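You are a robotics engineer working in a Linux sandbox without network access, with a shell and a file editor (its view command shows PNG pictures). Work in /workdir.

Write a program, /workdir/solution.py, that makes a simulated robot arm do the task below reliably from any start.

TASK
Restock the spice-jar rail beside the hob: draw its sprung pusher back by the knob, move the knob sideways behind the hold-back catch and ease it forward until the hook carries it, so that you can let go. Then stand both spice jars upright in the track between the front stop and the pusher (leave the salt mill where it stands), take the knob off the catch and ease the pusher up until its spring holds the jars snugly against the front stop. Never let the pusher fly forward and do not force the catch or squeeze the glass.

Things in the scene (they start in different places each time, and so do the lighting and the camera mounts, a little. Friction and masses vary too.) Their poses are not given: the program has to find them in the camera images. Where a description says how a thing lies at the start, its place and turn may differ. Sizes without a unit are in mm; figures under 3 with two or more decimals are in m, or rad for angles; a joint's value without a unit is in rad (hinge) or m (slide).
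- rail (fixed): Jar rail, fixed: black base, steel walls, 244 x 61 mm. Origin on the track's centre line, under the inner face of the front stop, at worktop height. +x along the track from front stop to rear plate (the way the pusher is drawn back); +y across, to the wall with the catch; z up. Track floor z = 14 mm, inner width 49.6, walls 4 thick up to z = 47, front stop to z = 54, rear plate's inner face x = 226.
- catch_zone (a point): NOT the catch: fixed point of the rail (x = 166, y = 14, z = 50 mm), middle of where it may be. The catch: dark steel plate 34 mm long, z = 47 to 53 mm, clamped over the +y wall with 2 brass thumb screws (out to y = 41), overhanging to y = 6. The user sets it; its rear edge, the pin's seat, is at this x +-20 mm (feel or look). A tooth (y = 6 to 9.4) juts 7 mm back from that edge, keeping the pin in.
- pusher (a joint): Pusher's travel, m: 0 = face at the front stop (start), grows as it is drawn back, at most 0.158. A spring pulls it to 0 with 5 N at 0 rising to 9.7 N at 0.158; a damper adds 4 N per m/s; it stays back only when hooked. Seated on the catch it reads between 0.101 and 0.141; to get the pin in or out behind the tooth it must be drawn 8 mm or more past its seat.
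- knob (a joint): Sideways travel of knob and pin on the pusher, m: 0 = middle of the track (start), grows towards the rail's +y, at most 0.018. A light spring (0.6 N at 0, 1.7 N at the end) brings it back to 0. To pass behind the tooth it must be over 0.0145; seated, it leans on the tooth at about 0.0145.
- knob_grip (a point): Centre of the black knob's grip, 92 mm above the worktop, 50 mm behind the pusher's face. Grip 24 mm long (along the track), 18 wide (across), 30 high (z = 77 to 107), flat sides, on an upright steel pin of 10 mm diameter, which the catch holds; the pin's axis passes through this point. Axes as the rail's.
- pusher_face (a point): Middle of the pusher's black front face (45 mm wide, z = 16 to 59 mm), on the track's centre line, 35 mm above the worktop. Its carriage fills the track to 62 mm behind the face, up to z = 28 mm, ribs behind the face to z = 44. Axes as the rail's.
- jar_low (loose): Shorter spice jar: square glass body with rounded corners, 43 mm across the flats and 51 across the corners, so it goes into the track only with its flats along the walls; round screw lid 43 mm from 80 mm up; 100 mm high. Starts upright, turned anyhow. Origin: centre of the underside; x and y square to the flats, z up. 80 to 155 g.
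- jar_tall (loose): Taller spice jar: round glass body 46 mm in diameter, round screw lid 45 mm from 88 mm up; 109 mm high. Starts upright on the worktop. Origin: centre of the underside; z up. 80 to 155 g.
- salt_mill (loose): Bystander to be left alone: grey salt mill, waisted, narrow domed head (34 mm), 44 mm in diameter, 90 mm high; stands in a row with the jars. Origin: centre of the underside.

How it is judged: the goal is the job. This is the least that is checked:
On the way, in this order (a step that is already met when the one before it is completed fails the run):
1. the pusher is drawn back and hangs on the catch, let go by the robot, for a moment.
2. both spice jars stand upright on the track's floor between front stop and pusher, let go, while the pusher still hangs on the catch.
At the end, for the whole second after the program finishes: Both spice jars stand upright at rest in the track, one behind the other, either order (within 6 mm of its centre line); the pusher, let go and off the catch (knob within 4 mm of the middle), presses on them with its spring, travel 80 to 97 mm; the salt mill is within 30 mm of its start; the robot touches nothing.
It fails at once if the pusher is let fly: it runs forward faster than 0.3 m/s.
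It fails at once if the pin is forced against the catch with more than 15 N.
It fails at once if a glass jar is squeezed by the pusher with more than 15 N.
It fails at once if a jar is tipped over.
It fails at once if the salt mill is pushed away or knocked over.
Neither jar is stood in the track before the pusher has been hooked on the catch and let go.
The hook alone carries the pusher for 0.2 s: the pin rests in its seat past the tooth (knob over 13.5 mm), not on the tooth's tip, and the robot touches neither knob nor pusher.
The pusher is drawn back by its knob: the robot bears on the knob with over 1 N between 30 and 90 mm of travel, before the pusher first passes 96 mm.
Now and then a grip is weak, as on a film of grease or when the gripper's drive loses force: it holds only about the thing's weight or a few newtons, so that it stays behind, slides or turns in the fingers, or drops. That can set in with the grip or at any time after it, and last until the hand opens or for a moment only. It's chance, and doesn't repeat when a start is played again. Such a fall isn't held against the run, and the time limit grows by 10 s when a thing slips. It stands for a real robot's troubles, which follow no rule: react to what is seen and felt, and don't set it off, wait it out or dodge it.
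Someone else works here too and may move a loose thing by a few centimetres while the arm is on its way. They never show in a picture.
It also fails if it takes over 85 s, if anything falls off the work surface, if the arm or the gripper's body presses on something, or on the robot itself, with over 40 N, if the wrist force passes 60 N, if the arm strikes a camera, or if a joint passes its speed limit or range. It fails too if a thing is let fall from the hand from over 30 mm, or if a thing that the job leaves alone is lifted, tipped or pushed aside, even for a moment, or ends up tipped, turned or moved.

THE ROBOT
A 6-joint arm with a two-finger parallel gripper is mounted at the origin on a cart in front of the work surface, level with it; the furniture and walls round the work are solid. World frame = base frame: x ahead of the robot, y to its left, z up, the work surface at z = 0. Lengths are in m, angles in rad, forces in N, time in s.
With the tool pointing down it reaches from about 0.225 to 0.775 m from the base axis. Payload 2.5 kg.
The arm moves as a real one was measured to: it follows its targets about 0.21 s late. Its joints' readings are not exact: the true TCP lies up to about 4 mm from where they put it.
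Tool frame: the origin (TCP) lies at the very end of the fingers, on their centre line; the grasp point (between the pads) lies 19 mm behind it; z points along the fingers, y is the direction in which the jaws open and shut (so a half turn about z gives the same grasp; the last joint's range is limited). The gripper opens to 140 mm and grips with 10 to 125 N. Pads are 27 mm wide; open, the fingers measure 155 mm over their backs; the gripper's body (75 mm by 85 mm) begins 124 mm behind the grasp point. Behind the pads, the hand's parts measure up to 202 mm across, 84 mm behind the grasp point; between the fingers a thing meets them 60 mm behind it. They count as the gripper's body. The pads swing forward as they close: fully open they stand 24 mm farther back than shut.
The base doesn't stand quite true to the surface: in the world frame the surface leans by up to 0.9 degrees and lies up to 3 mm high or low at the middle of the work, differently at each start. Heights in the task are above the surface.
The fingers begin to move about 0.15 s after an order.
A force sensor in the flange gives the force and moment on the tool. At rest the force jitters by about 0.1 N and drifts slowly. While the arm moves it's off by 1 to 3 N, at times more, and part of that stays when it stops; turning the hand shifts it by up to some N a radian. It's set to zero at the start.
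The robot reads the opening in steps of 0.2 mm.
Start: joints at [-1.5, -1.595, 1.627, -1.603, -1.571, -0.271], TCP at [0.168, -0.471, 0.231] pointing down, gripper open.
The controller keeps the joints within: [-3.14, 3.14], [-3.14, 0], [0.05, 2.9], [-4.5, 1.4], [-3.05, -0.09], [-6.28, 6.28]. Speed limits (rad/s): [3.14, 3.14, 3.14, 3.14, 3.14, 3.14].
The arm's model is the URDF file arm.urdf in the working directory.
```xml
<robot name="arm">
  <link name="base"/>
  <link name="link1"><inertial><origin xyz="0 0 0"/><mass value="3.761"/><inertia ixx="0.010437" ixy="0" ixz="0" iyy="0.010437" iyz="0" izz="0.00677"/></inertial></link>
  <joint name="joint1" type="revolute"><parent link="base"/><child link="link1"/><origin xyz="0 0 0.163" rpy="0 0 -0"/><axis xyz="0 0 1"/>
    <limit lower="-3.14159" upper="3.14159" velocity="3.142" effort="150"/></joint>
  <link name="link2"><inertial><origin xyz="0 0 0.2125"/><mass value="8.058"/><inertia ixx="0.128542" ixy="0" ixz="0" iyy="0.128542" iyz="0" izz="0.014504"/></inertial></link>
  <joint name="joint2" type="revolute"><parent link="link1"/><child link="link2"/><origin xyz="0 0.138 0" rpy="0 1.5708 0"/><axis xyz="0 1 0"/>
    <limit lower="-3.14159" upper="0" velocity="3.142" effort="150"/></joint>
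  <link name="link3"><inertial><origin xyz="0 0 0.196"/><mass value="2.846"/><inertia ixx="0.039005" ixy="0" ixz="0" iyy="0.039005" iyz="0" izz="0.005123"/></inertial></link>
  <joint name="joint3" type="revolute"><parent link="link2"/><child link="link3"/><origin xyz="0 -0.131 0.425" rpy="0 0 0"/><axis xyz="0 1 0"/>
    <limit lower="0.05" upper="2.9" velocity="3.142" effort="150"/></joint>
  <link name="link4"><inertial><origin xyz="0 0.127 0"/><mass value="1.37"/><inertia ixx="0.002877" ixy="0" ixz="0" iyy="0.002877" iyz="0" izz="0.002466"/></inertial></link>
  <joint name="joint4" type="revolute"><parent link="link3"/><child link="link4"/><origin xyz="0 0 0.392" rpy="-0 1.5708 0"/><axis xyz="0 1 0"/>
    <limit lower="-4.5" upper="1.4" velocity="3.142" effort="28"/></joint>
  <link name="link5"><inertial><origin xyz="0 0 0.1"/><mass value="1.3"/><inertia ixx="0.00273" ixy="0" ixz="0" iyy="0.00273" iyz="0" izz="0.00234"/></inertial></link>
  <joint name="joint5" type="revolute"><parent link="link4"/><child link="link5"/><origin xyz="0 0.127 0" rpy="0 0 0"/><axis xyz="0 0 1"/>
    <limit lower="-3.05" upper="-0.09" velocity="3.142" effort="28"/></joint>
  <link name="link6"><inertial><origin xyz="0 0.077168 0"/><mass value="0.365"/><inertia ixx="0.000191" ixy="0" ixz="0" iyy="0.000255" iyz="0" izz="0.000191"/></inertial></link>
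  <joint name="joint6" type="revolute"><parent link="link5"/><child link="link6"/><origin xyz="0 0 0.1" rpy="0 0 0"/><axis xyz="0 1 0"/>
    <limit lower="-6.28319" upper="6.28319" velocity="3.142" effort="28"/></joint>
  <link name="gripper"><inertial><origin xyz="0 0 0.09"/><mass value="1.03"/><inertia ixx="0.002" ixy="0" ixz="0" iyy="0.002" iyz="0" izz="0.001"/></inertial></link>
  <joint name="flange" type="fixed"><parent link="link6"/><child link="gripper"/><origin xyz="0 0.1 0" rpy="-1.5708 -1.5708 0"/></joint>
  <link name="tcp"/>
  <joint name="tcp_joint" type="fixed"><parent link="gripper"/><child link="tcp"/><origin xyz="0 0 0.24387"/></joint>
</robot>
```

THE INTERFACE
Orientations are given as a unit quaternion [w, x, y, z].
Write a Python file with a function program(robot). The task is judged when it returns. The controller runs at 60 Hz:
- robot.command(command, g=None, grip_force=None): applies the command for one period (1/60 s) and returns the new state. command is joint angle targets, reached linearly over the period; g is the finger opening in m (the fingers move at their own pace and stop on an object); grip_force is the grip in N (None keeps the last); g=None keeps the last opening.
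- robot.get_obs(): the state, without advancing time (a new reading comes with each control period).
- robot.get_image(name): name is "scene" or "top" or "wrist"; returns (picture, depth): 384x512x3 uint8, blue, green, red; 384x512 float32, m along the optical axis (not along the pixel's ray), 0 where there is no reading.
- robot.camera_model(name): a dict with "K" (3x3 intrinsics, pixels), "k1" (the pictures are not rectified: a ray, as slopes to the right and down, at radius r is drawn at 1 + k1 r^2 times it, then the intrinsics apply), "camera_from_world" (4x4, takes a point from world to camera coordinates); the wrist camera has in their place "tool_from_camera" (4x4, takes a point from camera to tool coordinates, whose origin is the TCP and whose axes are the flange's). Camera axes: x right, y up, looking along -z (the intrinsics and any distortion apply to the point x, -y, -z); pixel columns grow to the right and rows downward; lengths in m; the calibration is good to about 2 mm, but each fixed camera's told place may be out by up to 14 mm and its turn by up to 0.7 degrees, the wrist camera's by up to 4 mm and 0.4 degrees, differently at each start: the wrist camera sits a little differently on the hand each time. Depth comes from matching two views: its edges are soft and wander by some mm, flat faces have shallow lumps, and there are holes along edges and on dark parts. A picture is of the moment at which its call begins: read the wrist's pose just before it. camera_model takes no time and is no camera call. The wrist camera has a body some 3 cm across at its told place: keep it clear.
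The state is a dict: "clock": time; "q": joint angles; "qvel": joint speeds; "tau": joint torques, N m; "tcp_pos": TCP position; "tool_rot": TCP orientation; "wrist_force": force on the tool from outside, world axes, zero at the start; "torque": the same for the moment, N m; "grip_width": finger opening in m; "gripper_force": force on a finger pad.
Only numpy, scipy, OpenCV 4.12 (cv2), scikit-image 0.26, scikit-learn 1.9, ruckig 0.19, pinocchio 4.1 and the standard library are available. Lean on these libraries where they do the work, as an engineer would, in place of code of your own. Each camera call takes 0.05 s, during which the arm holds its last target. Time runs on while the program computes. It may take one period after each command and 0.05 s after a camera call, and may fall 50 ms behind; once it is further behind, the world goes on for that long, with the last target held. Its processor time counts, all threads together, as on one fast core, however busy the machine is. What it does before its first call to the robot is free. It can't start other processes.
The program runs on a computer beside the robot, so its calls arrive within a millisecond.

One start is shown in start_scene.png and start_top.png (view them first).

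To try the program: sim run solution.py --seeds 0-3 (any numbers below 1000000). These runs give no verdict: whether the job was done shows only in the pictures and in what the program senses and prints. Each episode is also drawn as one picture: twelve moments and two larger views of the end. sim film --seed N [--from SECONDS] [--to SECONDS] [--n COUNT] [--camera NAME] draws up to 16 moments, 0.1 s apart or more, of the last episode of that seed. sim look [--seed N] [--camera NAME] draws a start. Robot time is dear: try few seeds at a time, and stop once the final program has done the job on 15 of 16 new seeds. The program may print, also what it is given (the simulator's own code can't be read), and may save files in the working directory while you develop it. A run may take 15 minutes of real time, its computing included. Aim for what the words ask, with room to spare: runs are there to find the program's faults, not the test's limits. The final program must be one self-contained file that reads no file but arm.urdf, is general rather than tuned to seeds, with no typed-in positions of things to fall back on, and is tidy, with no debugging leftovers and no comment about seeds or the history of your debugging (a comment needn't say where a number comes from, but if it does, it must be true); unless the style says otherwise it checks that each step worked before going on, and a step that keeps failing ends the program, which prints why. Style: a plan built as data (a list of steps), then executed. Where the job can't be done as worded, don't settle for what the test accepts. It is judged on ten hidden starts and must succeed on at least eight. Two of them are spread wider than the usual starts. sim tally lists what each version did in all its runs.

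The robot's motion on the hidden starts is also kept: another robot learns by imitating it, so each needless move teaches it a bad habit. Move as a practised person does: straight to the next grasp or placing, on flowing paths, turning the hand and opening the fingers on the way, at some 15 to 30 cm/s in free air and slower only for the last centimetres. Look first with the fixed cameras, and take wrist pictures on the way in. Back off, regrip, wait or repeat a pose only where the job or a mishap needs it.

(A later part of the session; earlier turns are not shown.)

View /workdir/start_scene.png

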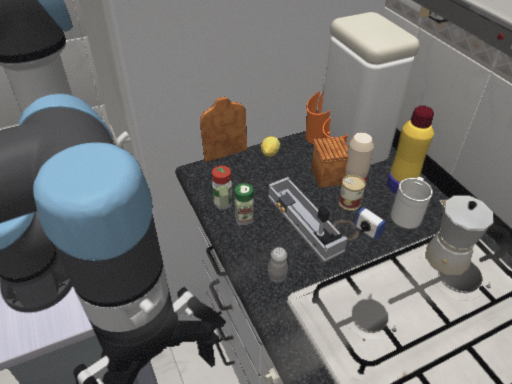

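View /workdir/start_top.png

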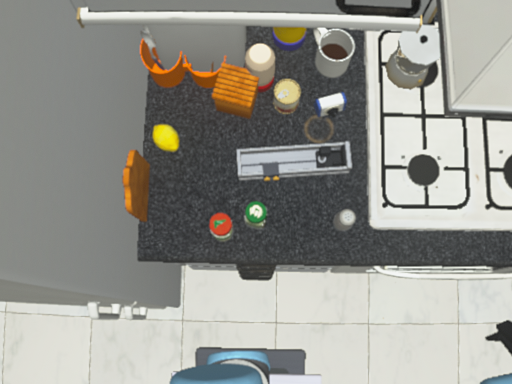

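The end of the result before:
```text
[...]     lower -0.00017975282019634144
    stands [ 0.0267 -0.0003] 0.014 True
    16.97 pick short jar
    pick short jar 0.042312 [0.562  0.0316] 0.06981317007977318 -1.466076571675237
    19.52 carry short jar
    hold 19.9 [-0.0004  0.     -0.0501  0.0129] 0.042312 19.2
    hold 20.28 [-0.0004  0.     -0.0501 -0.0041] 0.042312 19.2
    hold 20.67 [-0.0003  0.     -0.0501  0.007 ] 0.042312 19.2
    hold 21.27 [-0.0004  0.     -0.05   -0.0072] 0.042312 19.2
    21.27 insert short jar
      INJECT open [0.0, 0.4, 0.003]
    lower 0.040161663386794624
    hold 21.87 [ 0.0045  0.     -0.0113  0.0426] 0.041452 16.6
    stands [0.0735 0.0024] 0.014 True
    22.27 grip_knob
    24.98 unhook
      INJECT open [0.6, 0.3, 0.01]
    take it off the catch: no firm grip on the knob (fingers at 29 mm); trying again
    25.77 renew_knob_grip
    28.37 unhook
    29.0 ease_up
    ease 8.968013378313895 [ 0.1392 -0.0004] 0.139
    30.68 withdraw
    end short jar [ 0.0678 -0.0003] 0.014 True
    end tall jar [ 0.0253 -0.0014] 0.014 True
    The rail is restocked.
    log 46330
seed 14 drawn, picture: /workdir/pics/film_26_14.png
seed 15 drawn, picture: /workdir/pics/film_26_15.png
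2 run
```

View /workdir/pics/film_26_15.png

```bash
cd /workdir; sed -n 1,560p solution.py
```

```bash
cd /workdir; sed -n '561,$p' solution.py
```

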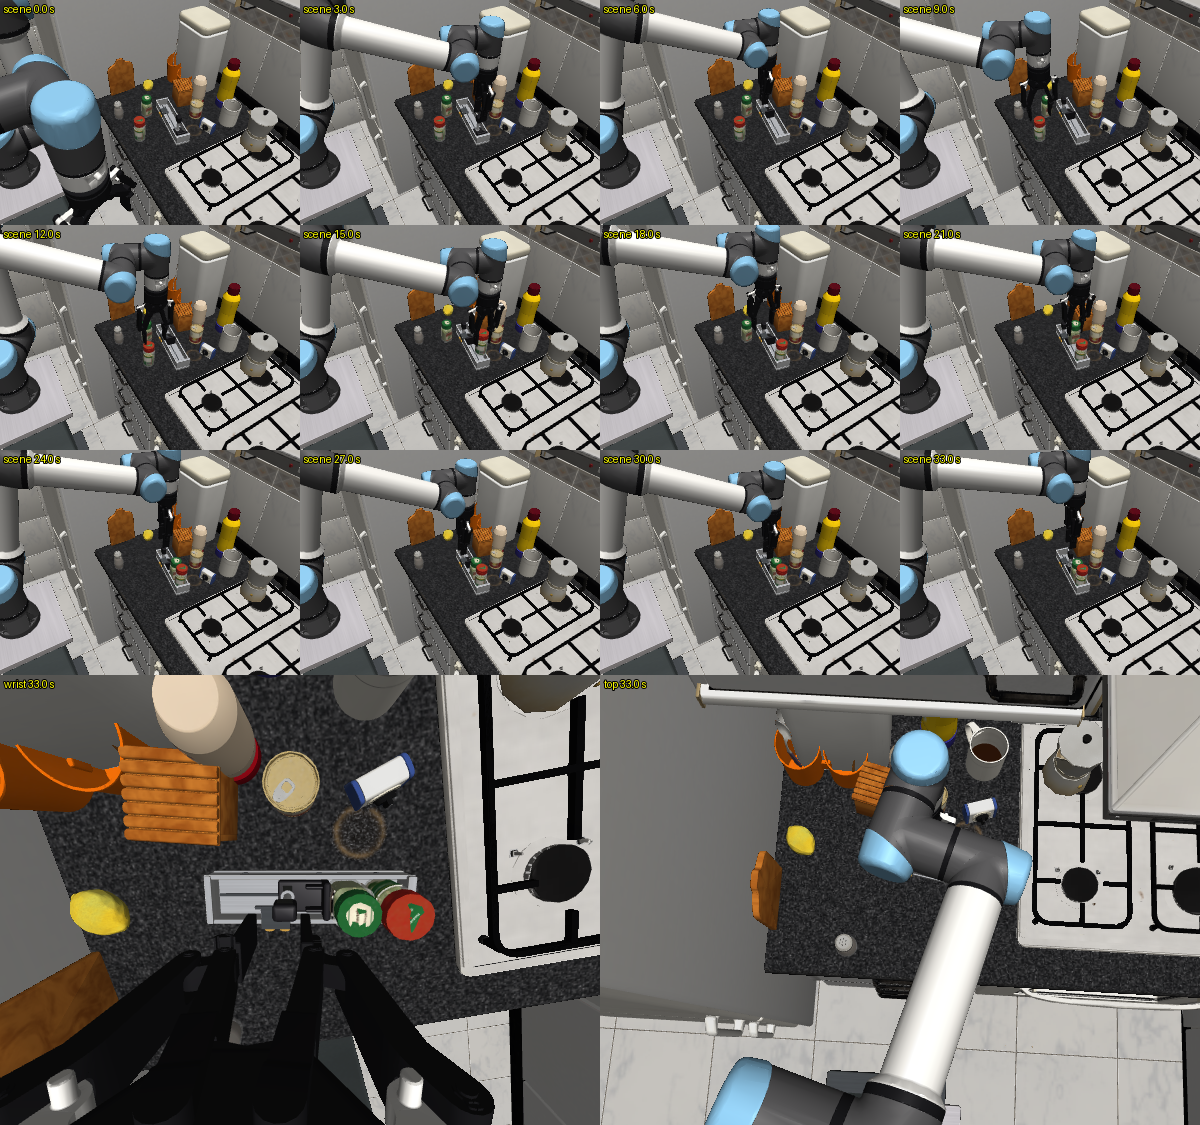

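```text
"""Restock the spice-jar rail: hook the pusher back, load both jars, ease the pusher up.

The top camera gives the layout, build_plan() turns it into a list of steps and execute() runs them.
Wrist pictures taken on the way refine the layout and check each step. Lengths are in m, angles in rad.
"""
from collections import Counter
from dataclasses import dataclass
from functools import partial
from typing import Callable

import cv2
import numpy as np
import pinocchio as pin
import ruckig
from scipy import ndimage
from scipy.optimize import linear_sum_assignment
from scipy.spatial import cKDTree

cv2.setNumThreads(1)

# The rail, in its own frame.
RAIL_X = (-0.0082, 0.2342)      # outer faces of the front stop and the rear plate
WALL_Y, RAIL_HALF = 0.0268, 0.029   # middles and outer faces of the walls
FLOOR_Z, WALL_Z, STOP_Z, REAR_Z, CATCH_Z, PUSHER_Z = 0.014, 0.047, 0.054, 0.050, 0.053, 0.059
CATCH_LENGTH, SEAT_RANGE = 0.034, (0.146, 0.186)
PIN_BEHIND_FACE, PIN_RADIUS = 0.050, 0.005
KNOB_LENGTH, KNOB_TOP, KNOB_SEATED_Y = 0.024, 0.107, (0.0145, 0.0175)

# Handling the knob. The jaws close along the track, so that a finger always stands in the spring's way.
KNOB_TCP_Z, KNOB_OPENING, KNOB_SLACK, KNOB_FORCE = 0.070, 0.050, 0.036, 25.0
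PAST_SEAT = 0.012               # how far the hand goes past the seat; the arm gives 1.5 mm under the spring
HOOK_Y = 0.017                  # sideways travel that takes it behind the tooth

# Handling the jars.
JAR_TCP_Z, JAR_OPENING, JAR_FORCE = 0.050, 0.070, 18.0
JAR_GAP = 0.004                 # room left at each side of a jar, along the track

# The hand and its motion.
PAD_HALF_WIDTH, PAD_THICKNESS, PAD_LENGTH = 0.0135, 0.0075, 0.065
HAND_RADIUS = JAR_OPENING / 2 + PAD_THICKNESS
WRIST_TOP, WRIST_RADIUS = 0.40, 0.045   # the top of the wrist, over the TCP
REACH, LOOKOUT_Z = 0.775, 0.145
PERIOD, PICTURE_TIME = 1 / 60, 0.05
FREE_SPEED, CARRY_SPEED, LOWER_SPEED, TURN_SPEED = 0.30, 0.25, 0.048, 1.5
SOFT_EDGE = 0.0065              # what the top camera's soft depth edges take off a diameter
MARGIN = 0.012                  # kept round and over obstacles
TOO_TALL = 0.135                # taller obstacles are gone round, not over
UP = np.eye(6)[2]
TRIES = 4


class StepFailed(Exception):
    """A step's check did not pass."""


def apply(transform, points):
    return np.asarray(points) @ transform[:3, :3].T + transform[:3, 3]


def wrap(angle, period=2 * np.pi):
    return (angle + period / 2) % period - period / 2


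def turned(xy, angle):
    c, s = np.cos(angle), np.sin(angle)
    return np.asarray(xy) @ np.array([[c, s], [-s, c]])


def robust_fit(A, b, noise, prior):
    """Solves A x = b with Cauchy weights, given the covariance of x about zero. Returns x and its covariance."""
    x, information = np.zeros(A.shape[1]), np.linalg.inv(prior)
    for width in noise * np.array([8, 4, 2, 1, 1]):
        weighted = A.T / (1 + ((A @ x - b) / width) ** 2) / noise ** 2
        covariance = np.linalg.inv(weighted @ A + information)
        x = covariance @ weighted @ b
    return x, covariance


# ---------------------------------------------------------------- motion

class Stroke:
    """One jerk-limited displacement of the pose, straight or bowed sideways. Overlapping strokes add up."""

    def __init__(self, delta, speed, bow=(0.0, 0.0)):
        self.delta, self.bow, self.start = delta, np.r_[bow, np.zeros(4)], 0.0
        length = np.hypot(np.linalg.norm(delta[:3]), 2.5 * np.linalg.norm(bow))
        rate = 1 / max(length / speed, abs(delta[3]) / TURN_SPEED, 0.02)
        request = ruckig.InputParameter(1)
        request.current_position, request.target_position = [0.0], [1.0]
        request.max_velocity, request.max_acceleration, request.max_jerk = [rate], [4 * rate], [35 * rate]
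        self.profile = ruckig.Trajectory(1)
        ruckig.Ruckig(1).calculate(request, self.profile)
        self.duration = self.profile.duration

    def share(self, elapsed):
        return self.profile.at_time(min(max(elapsed, 0.0), self.duration))[0][0]

    def time_at(self, share):
        times = np.linspace(0, self.duration, 40)
        return np.interp(share, [self.share(t) for t in times], times)

    def offset(self, time):
        s = self.share(time - self.start)
        return s * self.delta + 4 * s * (1 - s) * self.bow


class Arm:
    """Cartesian control. A pose is (x, y, z, yaw, slope x, slope y): the tool points down at a sloping surface."""

    def __init__(self, robot, model):
        self.robot, self.model, self.data = robot, model, model.createData()
        self.tcp = model.getFrameId("tcp")
        self.state = robot.get_obs()
        self.q, self.time = np.array(self.state["q"]), 0.0
        tool = self.tool()
        self.base, self.strokes = np.r_[tool[:3, 3], np.arctan2(tool[1, 0], tool[0, 0]), 0, 0], []
        self.opening = self.opening_goal = self.state["grip_width"]
        self.opening_rate, self.grip_force, self.firm_at = np.inf, KNOB_FORCE, -np.inf
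        self.forces = [np.array(self.state["wrist_force"])]

    def tool(self, q=None):
        pin.framesForwardKinematics(self.model, self.data, np.array(self.state["q"]) if q is None else q)
        return self.data.oMf[self.tcp].homogeneous

    def twist(self):
        """The hand's velocity at the world's origin, and its rate of turn."""
        jacobian = pin.computeFrameJacobian(self.model, self.data, np.array(self.state["q"]), self.tcp, pin.WORLD)
        return jacobian @ self.state["qvel"]

    @property
    def position(self):
        return np.array(self.state["tcp_pos"])

    @property
    def width(self):
        return self.state["grip_width"]

    @property
    def goal(self):
        return self.base + sum(s.delta for s in self.strokes)

    def target(self, lead=0.0):
        return self.base + sum(s.offset(self.time + lead) for s in self.strokes)

    def time_left(self):
        return max([s.start + s.duration - self.time for s in self.strokes], default=0.0)

    def force(self, periods=4):
        return np.mean(self.forces[-periods:], axis=0)

    def add(self, stroke, delay=0.0):
        stroke.start = self.time + delay
        self.strokes.append(stroke)

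    def move(self, pose, speed, delay=0.0):
        self.add(Stroke(pose - self.goal, speed), delay)

    def then(self, pose, speed, overlap=0.1):
        """Moves on to the pose as the strokes under way die down."""
        self.move(pose, speed, max(self.time_left() - overlap, 0.0))

    def halt(self, coast=0.0):
        """Drops the strokes and holds the hand where it is, or where its speed takes it in the given time."""
        here = self.tool(np.array(self.state["q"]) + coast * np.array(self.state["qvel"]))
        pose = self.target()
        pose[:3], pose[3] = here[:3, 3], pose[3] + wrap(np.arctan2(here[1, 0], here[0, 0]) - pose[3])
        self.base, self.strokes = pose, []

    def fingers(self, opening, force=None, rate=np.inf):
        if np.isfinite(rate):
            self.opening = self.width
        self.opening_goal, self.opening_rate, self.grip_force = opening, rate, force or self.grip_force

    def tick(self, lead=0.0):
        self.time += PERIOD
        pose = self.target(lead)
        rotation = (pin.exp3(np.array([pose[5], -pose[4], 0.0]))
                    @ pin.exp3(np.array([0.0, 0.0, pose[3]])) @ np.diag([1.0, -1.0, -1.0]))
        for _ in range(2):
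            tool = self.tool(self.q)
            error = np.r_[pose[:3] - tool[:3, 3], pin.log3(rotation @ tool[:3, :3].T)]
            jacobian = pin.computeFrameJacobian(self.model, self.data, self.q, self.tcp, pin.LOCAL_WORLD_ALIGNED)
            self.q = self.q + np.linalg.solve(jacobian, error)
        step = self.opening_rate * PERIOD
        self.opening += np.clip(self.opening_goal - self.opening, -step, step)
        self.state = self.robot.command(self.q, self.opening, self.grip_force)
        self.forces.append(np.array(self.state["wrist_force"]))
        if self.state["gripper_force"] > 0.5 * self.grip_force:
            self.firm_at = self.time
        running = [s for s in self.strokes if s.start + s.duration > self.time]
        self.base, self.strokes = self.goal - sum(s.delta for s in running), running

    def run(self, seconds, until=lambda: False):
        """Follows the strokes for the given time. True if the condition cut that short."""
        end = self.time + seconds
        while self.time < end:
            if until():
                return True
            self.tick()
        return False

    def finish(self, settle, stop=lambda: False):
        """Runs the strokes out and gives the arm time to follow. Halts and returns False if told to stop."""
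        if self.run(self.time_left() + settle, stop):
            self.halt()
            return False
        return True

    def picture(self, camera):
        """The target stands still during a picture, so it is first put where it is due half-way through."""
        self.tick(lead=PICTURE_TIME / 2)
        self.state = self.robot.get_obs()
        self.time += PICTURE_TIME
        return self.robot.get_image(camera)

    def close(self, force, rate=np.inf):
        """Closes the fingers until they stand still."""
        self.fingers(0.0, force, rate)
        self.run(0.18)
        widths = []

        def still():
            widths.append(self.width)
            return len(widths) > 4 and np.ptp(widths[-4:]) < 0.0003

        self.run(1.5, still)

    def gripping(self, width):
        """Whether the fingers hold something of this width firmly, a passing dip in their force aside."""
        return -0.0035 < self.width - width < 0.0015 and self.time - self.firm_at < 0.12


# ---------------------------------------------------------------- cameras

class Lens:
    def __init__(self, model):
        self.K, self.k1 = np.array(model["K"]), model["k1"]
        rows, columns = np.mgrid[0:384, 0:512]
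        x, y = (columns - self.K[0, 2]) / self.K[0, 0], (rows - self.K[1, 2]) / self.K[1, 1]
        radii = np.linspace(0, 1.5, 300)
        stretch = 1 + self.k1 * radii ** 2
        last = np.argmax(radii * stretch) + 1
        stretch = np.interp(np.hypot(x, y), (radii * stretch)[:last], stretch[:last])
        self.rays = np.dstack([x / stretch, -y / stretch, -np.ones_like(x)]).astype(np.float32)

    def cloud(self, depth, pose):
        return cv2.transform(self.rays * depth[..., None], pose[:3])

    def project(self, points):
        """Rows and columns of points given in camera coordinates."""
        x, y = points[..., 0] / -points[..., 2], points[..., 1] / points[..., 2]
        stretch = 1 + self.k1 * (x * x + y * y)
        return np.array([self.K[1, 1] * y * stretch + self.K[1, 2], self.K[0, 0] * x * stretch + self.K[0, 2]])


class View:
    """One picture, with its points in world x and y and, once the worktop is fitted, their heights over it."""

    def __init__(self, lens, pose, picture, depth, twist=np.zeros(6)):
        self.lens, self.pose, self.twist, self.depth, self.valid = lens, pose, twist, depth, depth > 0
        self.grey = cv2.cvtColor(picture, cv2.COLOR_BGR2GRAY).astype(np.float32)
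        self.points = lens.cloud(depth, pose)
        some = self.points[::4, ::4]
        low = self.valid[::4, ::4] & (np.abs(some[..., 2]) < 0.04) & (np.hypot(some[..., 0], some[..., 1]) < REACH)
        self.low_points, self.low_shades = some[low].astype(float), self.grey[::4, ::4][low]
        self.plane = self.height = self.level = None

    def shade_round(self, centre, radius):
        """The commonest shade of the low points round the centre, or None if too few are in view."""
        near = np.linalg.norm(self.low_points[:, :2] - centre, axis=1) < radius
        return np.median(self.low_shades[near]) if near.sum() > 300 else None

    def fit_worktop(self, shade):
        """Fits a plane (slope x, slope y, offset) to the low points of that shade, which leaves out the hob."""
        points = self.low_points[np.abs(np.log((self.low_shades + 1) / (shade + 1))) < 0.6] if shade else []
        if len(points) < 300:
            raise StepFailed("the worktop is not in view")
        plane, A = np.array([0, 0, np.median(points[:, 2])]), np.c_[points[:, :2], np.ones(len(points))]
        for tolerance in (0.010, 0.006, 0.004, 0.003, 0.003):
            inside = np.abs(points[:, 2] - A @ plane) < tolerance
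            plane = np.linalg.lstsq(A[inside], points[inside, 2], rcond=None)[0]
        self.plane = plane
        self.height = self.points @ np.float32([-plane[0], -plane[1], 1]) - np.float32(plane[2])
        self.height[~self.valid] = -1
        self.level = cv2.morphologyEx(self.height, cv2.MORPH_GRADIENT, None) < 0.004

    def band(self, low, high):
        """Points between two heights, as x, y and height."""
        inside = (self.height > low) & (self.height < high)
        return np.c_[self.points[inside][:, :2], self.height[inside]]

    def patches(self, low, high, level=False):
        """Connected patches between two heights, of level ground only if asked, each as x, y and height."""
        mask = ((self.height > low) & (self.height < high) & (self.level if level else True)).astype(np.uint8)
        count, labels, boxes, _ = cv2.connectedComponentsWithStats(mask, connectivity=4)
        for label in range(1, count):
            x, y, w, h, pixels = boxes[label]
            if 15 < pixels < 6000:
                box = np.s_[y:y + h, x:x + w]
                inside = labels[box] == label
                yield np.c_[self.points[box][inside][:, :2], self.height[box][inside]]

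    def sample(self, image, points, order=1):
        pixels = self.lens.project(apply(np.linalg.inv(self.pose), points))
        return ndimage.map_coordinates(image, pixels, order=order, cval=0.0)

    def sweep(self, points):
        """Velocity of the points if they moved with the camera."""
        return self.twist[:3] + np.cross(self.twist[3:], points)

    def edges(self, frame, points, normals, reach, lag, line=False):
        """Offsets along the normals to a bright-to-dark edge (or a dark line), and which ones were seen."""
        steps = np.arange(-reach - 0.002, reach + 0.002, 0.0002)
        probes = apply(frame, points[:, None] + steps[None, :, None] * normals[:, None])
        grey = self.sample(self.grey, probes + lag * self.sweep(apply(frame, points))[:, None])
        if line:
            strength = 50 * ndimage.gaussian_filter1d(grey, 4, axis=1, order=2, mode="nearest")
        else:
            strength = -10 * ndimage.gaussian_filter1d(grey, 2, axis=1, order=1, mode="nearest")
        best = strength[:, 10:-10].argmax(axis=1) + 10
        rows = np.arange(len(points))
        depth = self.sample(self.depth, probes, order=0)
        nearer = -apply(np.linalg.inv(self.pose), probes)[..., 2] - depth
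        hidden = ((depth > 0) & (nearer > (0.008 if line else 0.02))).any(axis=1) | ((depth == 0).mean(axis=1) > 0.4)
        clear = strength[rows, best] > 0.12 * grey.max(axis=1) + 3
        return steps[best], clear & ~hidden & (best > 10) & (best < len(steps) - 11)


class WristCamera:
    """Corrects its told mounting: the place from the finger pads, the tilt from the worktop seen at several yaws."""

    def __init__(self, arm):
        model = arm.robot.camera_model("wrist")
        self.arm, self.lens, self.mount = arm, Lens(model), np.array(model["tool_from_camera"])
        self.slopes, self.slope_rows, self.tilt, self.shade = [], [], np.zeros(2), None
        _, depth = arm.picture("wrist")
        x, y, z = self.lens.cloud(depth, self.mount)[depth > 0].T
        pads = (z < -0.04) & (z > -0.08) & (np.abs(np.abs(y) - arm.width / 2) < 0.012) & (np.abs(x) < 0.022)
        faces = [pads & (np.abs(x) < 0.007) & (side * y > 0) for side in (1, -1)]
        if min(face.sum() for face in faces) < 30:
            raise StepFailed("the wrist camera does not see the finger pads")
        middle = np.mean([np.median(y[face]) for face in faces])
        front = np.median(x[pads & (np.abs(y - middle) > arm.width / 2 + 0.002) & (x > 0.005)])
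        self.mount[:2, 3] -= front - PAD_HALF_WIDTH, middle
        self.pads = np.array([0, 0, -0.06])

    def corrected_mount(self):
        turn = np.eye(4)
        turn[:3, :3] = pin.exp3(np.r_[self.tilt, 0.0])
        turn[:3, 3] = self.pads - turn[:3, :3] @ self.pads
        return turn @ self.mount

    def view(self, centre):
        """Takes a picture. The worktop is known by its shade round the given centre."""
        picture, depth = self.arm.picture("wrist")
        tool = self.arm.tool()
        view = View(self.lens, tool @ self.corrected_mount(), picture, depth, self.arm.twist())
        self.shade = view.shade_round(centre, 0.2) or self.shade
        view.fit_worktop(self.shade)
        slope_per_tilt = np.array([-tool[1, :2], tool[0, :2]])
        self.slopes.extend(view.plane[:2] - slope_per_tilt @ self.tilt)
        self.slope_rows.extend(np.c_[np.eye(2), -slope_per_tilt])
        prior = np.diag([0.02, 0.02, 0.005, 0.005]) ** 2
        self.tilt = robust_fit(np.array(self.slope_rows), np.array(self.slopes), 0.0015, prior)[0][2:]
        return view


# ---------------------------------------------------------------- the scene

@dataclass
class Thing:
    name: str
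    height: float
    width: float                # across the flats
    radius: float               # of the circle round it
    lid: float                  # diameter of its top
    square: bool = False
    xy: np.ndarray = None
    yaw: float = None           # of a square jar's flats
    base: float = 0.0           # height of its underside
    seen_at: float = -np.inf


def circle_round(points):
    """Centre and diameter of the circle round the points, and the share of it that their outline fills."""
    hull = cv2.convexHull(np.float32(points[:, :2] * 1000))
    centre, radius = cv2.minEnclosingCircle(hull)
    moments = cv2.moments(hull)
    filled = moments["m00"] / (np.pi * radius ** 2 + 1e-9)
    if filled > 0.85:
        centre = moments["m10"] / moments["m00"], moments["m01"] / moments["m00"]
    return np.array(centre) / 1000, radius / 500, filled


class Scene:
    """What is known of the worktop, the rail and the loose things."""

    def __init__(self, arm):
        self.arm = arm
        self.jars = [Thing("short jar", 0.100, 0.043, 0.0255, 0.043, square=True),
                     Thing("tall jar", 0.109, 0.046, 0.023, 0.045)]
        self.mill = Thing("salt mill", 0.090, 0.044, 0.022, 0.034)
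        self.things = [*self.jars, self.mill]
        self.plane, self.rail_pose, self.rail_refined = np.zeros(3), None, False
        # The wrist's colour picture is blurred and trails its depth; that lag is estimated with the rail's pose.
        self.lag, self.rail_covariance = 0.003, np.diag([0.001, 0.001, 0.005, 0.005]) ** 2
        self.knob = np.array([PIN_BEHIND_FACE, 0.0])
        self.seats, self.held, self.flat_misfit = [], None, 0.0
        self.clutter = self.overhead = None
        self.wrist = WristCamera(arm)

    # Frames

    def surface(self, xy):
        return self.plane @ np.r_[xy, 1.0]

    def to_world(self, xy):
        return turned(xy, self.rail_pose[2]) + self.rail_pose[:2]

    def to_rail(self, xy):
        return turned(np.asarray(xy) - self.rail_pose[:2], -self.rail_pose[2])

    def rail_frame(self):
        frame = np.eye(4)
        frame[:3, :3] = (pin.exp3(np.array([self.plane[1], -self.plane[0], 0.0]))
                         @ pin.exp3(np.array([0.0, 0.0, self.rail_pose[2]])))
        frame[:3, 3] = np.r_[self.rail_pose[:2], self.surface(self.rail_pose[:2])]
        return frame

    def floor_at(self, xy):
        """Height at which a jar would stand there."""
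        x, y = self.to_rail(xy)
        return FLOOR_Z if 0 < x < RAIL_X[1] and abs(y) < 0.007 else 0.0

    def pose(self, xy, height, yaw):
        """Pose of the hand, square to the worktop, over a point on it."""
        return np.r_[xy - height * self.plane[:2], self.surface(xy) + height, yaw, self.plane[:2]]

    def footing(self, points):
        """The points of the worktop under points given as x, y and height."""
        return points[..., :2] + points[..., 2:] * self.plane[:2]

    @property
    def seated_x(self):
        return np.median(self.seats) + PIN_RADIUS

    # The top camera

    def survey(self):
        """Finds the rail, and tells the jars and the mill apart by the height and size of their tops."""
        model = self.arm.robot.camera_model("top")
        view = View(Lens(model), np.linalg.inv(model["camera_from_world"]), *self.arm.picture("top"))
        view.fit_worktop(view.shade_round((0, 0), REACH))
        tops = []
        for points in view.patches(0.072, 0.3):
            height = np.percentile(points[:, 2], 75)
            top = points[points[:, 2] > height - 0.008]
            xy, area = top[:, :2].mean(axis=0), len(top) * ((view.pose[2, 3] - height) / view.lens.K[0, 0]) ** 2
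            if 0.08 < height < 0.12 and circle_round(top)[1] < 0.062 and np.linalg.norm(xy) < REACH:
                tops.append((*xy, height, 2 * np.sqrt(area / np.pi) + SOFT_EDGE))
        tops = np.reshape(tops, (-1, 4))
        self.find_rail(view, tops[tops[:, 3] < 0.036, :2])
        tops = tops[np.linalg.norm(tops[:, :2] - self.to_world(self.knob), axis=1) > 0.03]
        misfits = np.array([np.hypot(tops[:, 2] - t.height, 0.5 * (tops[:, 3] - t.lid)) for t in self.things])
        which, where = linear_sum_assignment(misfits ** 2)
        if len(which) < len(self.things) or misfits[which, where].max() > 0.012:
            raise StepFailed("the top camera does not show both jars and the mill")
        for thing, top in zip(self.things, tops[where]):
            thing.xy = top[:2]
        self.map_clutter(view)

    def find_rail(self, view, knobs):
        """Turns the rail's outline about each knob-like top until it covers what is raised in the picture."""
        x, y = np.mgrid[-0.025:0.25:0.006, -0.052:0.053:0.004].reshape(2, -1)
        outline = (x > RAIL_X[0]) & (x < RAIL_X[1]) & (np.abs(y) < RAIL_HALF + 0.002)
        yaws = np.radians(np.arange(0, 360, 2))
        layouts = np.array([turned(np.c_[x, y] - self.knob, yaw) for yaw in yaws])
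        raised, best = np.clip(view.height / FLOOR_Z, 0, 1), 0.4
        for knob in knobs:
            xy = layouts + knob
            seen = view.sample(raised, np.dstack([xy, xy @ view.plane[:2] + view.plane[2] + WALL_Z / 2]), order=0)
            match = seen[:, outline].mean(axis=1) - seen[:, ~outline].mean(axis=1)
            if match.max() > best:
                best, yaw = match.max(), yaws[match.argmax()]
                self.rail_pose = np.r_[knob - turned(self.knob, yaw), wrap(yaw)]
        if self.rail_pose is None:
            raise StepFailed("the top camera does not show the rail")

    def map_clutter(self, view):
        """Keeps what stands on the worktop, bar the things that move, and what hangs over it."""
        depth = np.where(view.valid, view.depth, cv2.dilate(view.depth, None))
        steady = (cv2.morphologyEx(depth, cv2.MORPH_GRADIENT, None) < 0.04) & (view.height > 0.015)
        points = np.c_[view.points[steady][:, :2], view.height[steady]]
        for centre, radius in (np.zeros(2), 0.3), (self.arm.position[:2], 0.17):    # the robot itself
            points = points[np.linalg.norm(points[:, :2] - centre, axis=1) > radius]
        self.overhead, points = points[points[:, 2] > WRIST_TOP + 0.1][::8], points[points[:, 2] < WRIST_TOP]
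        for centre, radius in [(self.to_world(self.knob), 0.025)] + [(thing.xy, 0.04) for thing in self.things]:
            points = points[np.linalg.norm(points[:, :2] - centre, axis=1) > radius]
        points = points[np.argsort(-points[:, 2])]
        self.clutter = points[np.unique(np.round(points[:, :2] / 0.005) @ [1000, 1], return_index=True)[1]]

    def headroom(self, path):
        """How high the TCP may go at each point of a path before the wrist nears something overhead."""
        near = cKDTree(self.overhead[:, :2]).query_ball_point(path, WRIST_RADIUS + MARGIN)
        undersides = [np.median(self.overhead[some, 2]) if len(some) > 5 else np.inf for some in near]
        return np.array(undersides) - WRIST_TOP - 2.5 * MARGIN

    def obstacles(self, but=None):
        """Everything in the hand's way, as x, y and height."""
        angles = np.linspace(0, 2 * np.pi, 24, endpoint=False)
        ring = np.c_[np.cos(angles), np.sin(angles)]
        discs = [(self.to_world(self.knob), 0.014, KNOB_TOP)]
        discs += [(t.xy, t.radius, t.base + t.height) for t in self.things if t is not but]
        rail = self.to_world(np.mgrid[RAIL_X[0]:RAIL_X[1]:25j, -RAIL_HALF:RAIL_HALF:5j].reshape(2, -1).T)
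        return np.vstack([self.clutter, np.c_[rail, np.full(len(rail), PUSHER_Z)]]
                         + [np.c_[xy + radius * ring, np.full(len(ring), top)] for xy, radius, top in discs])

    # The wrist camera

    def look(self):
        view = self.wrist.view(self.to_world([np.mean(RAIL_X), 0.0]))
        self.plane = view.plane
        if not self.rail_refined:
            self.match_rail(view)
        if self.rail_refined:
            self.fit_rail(view)
        for jar in self.jars:
            if jar is not self.held:
                self.track_jar(view, jar)
        self.track_mill(view)
        return view

    def match_rail(self, view):
        """Takes out the top camera's error, using the knob's top and the walls."""
        expected = self.to_world(self.knob)
        knobs = [self.footing(points).mean(axis=0) for points in view.patches(KNOB_TOP - 0.005, KNOB_TOP + 0.005)
                 if 0.02 < circle_round(points)[1] < 0.034]
        knobs = [xy for xy in knobs if np.linalg.norm(xy - expected) < 0.05]
        if len(knobs) != 1:
            return
        x, y = (self.to_rail(self.footing(view.band(WALL_Z - 0.005, WALL_Z + 0.002)) - knobs[0] + expected)).T
        walls = (x > 0.015) & (x < 0.22) & (np.abs(np.abs(y) - WALL_Y) < 0.014)
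        if (walls & (x > 0.15) & (y < 0)).sum() < 30:
            return
        x, y = x[walls], y[walls]
        A = np.c_[np.ones_like(x), x - self.knob[0]]
        (shift, turn), _ = robust_fit(A, y - WALL_Y * np.sign(y), 0.002, np.eye(2))
        knob = knobs[0] + turned([0, shift], self.rail_pose[2])
        self.rail_pose[2] += turn
        self.rail_pose[:2] = knob - turned(self.knob, self.rail_pose[2])
        self.clutter[:, :2] += knob - expected
        self.overhead[:, :2] += knob - expected
        for thing in self.things:
            if thing.seen_at < 0:
                thing.xy = thing.xy + knob - expected
        self.rail_refined = True

    def fit_rail(self, view):
        """Fits the rail's outer edges and the dark line along its floor to the colour picture."""
        eye = self.to_rail(view.pose[:2, 3])
```

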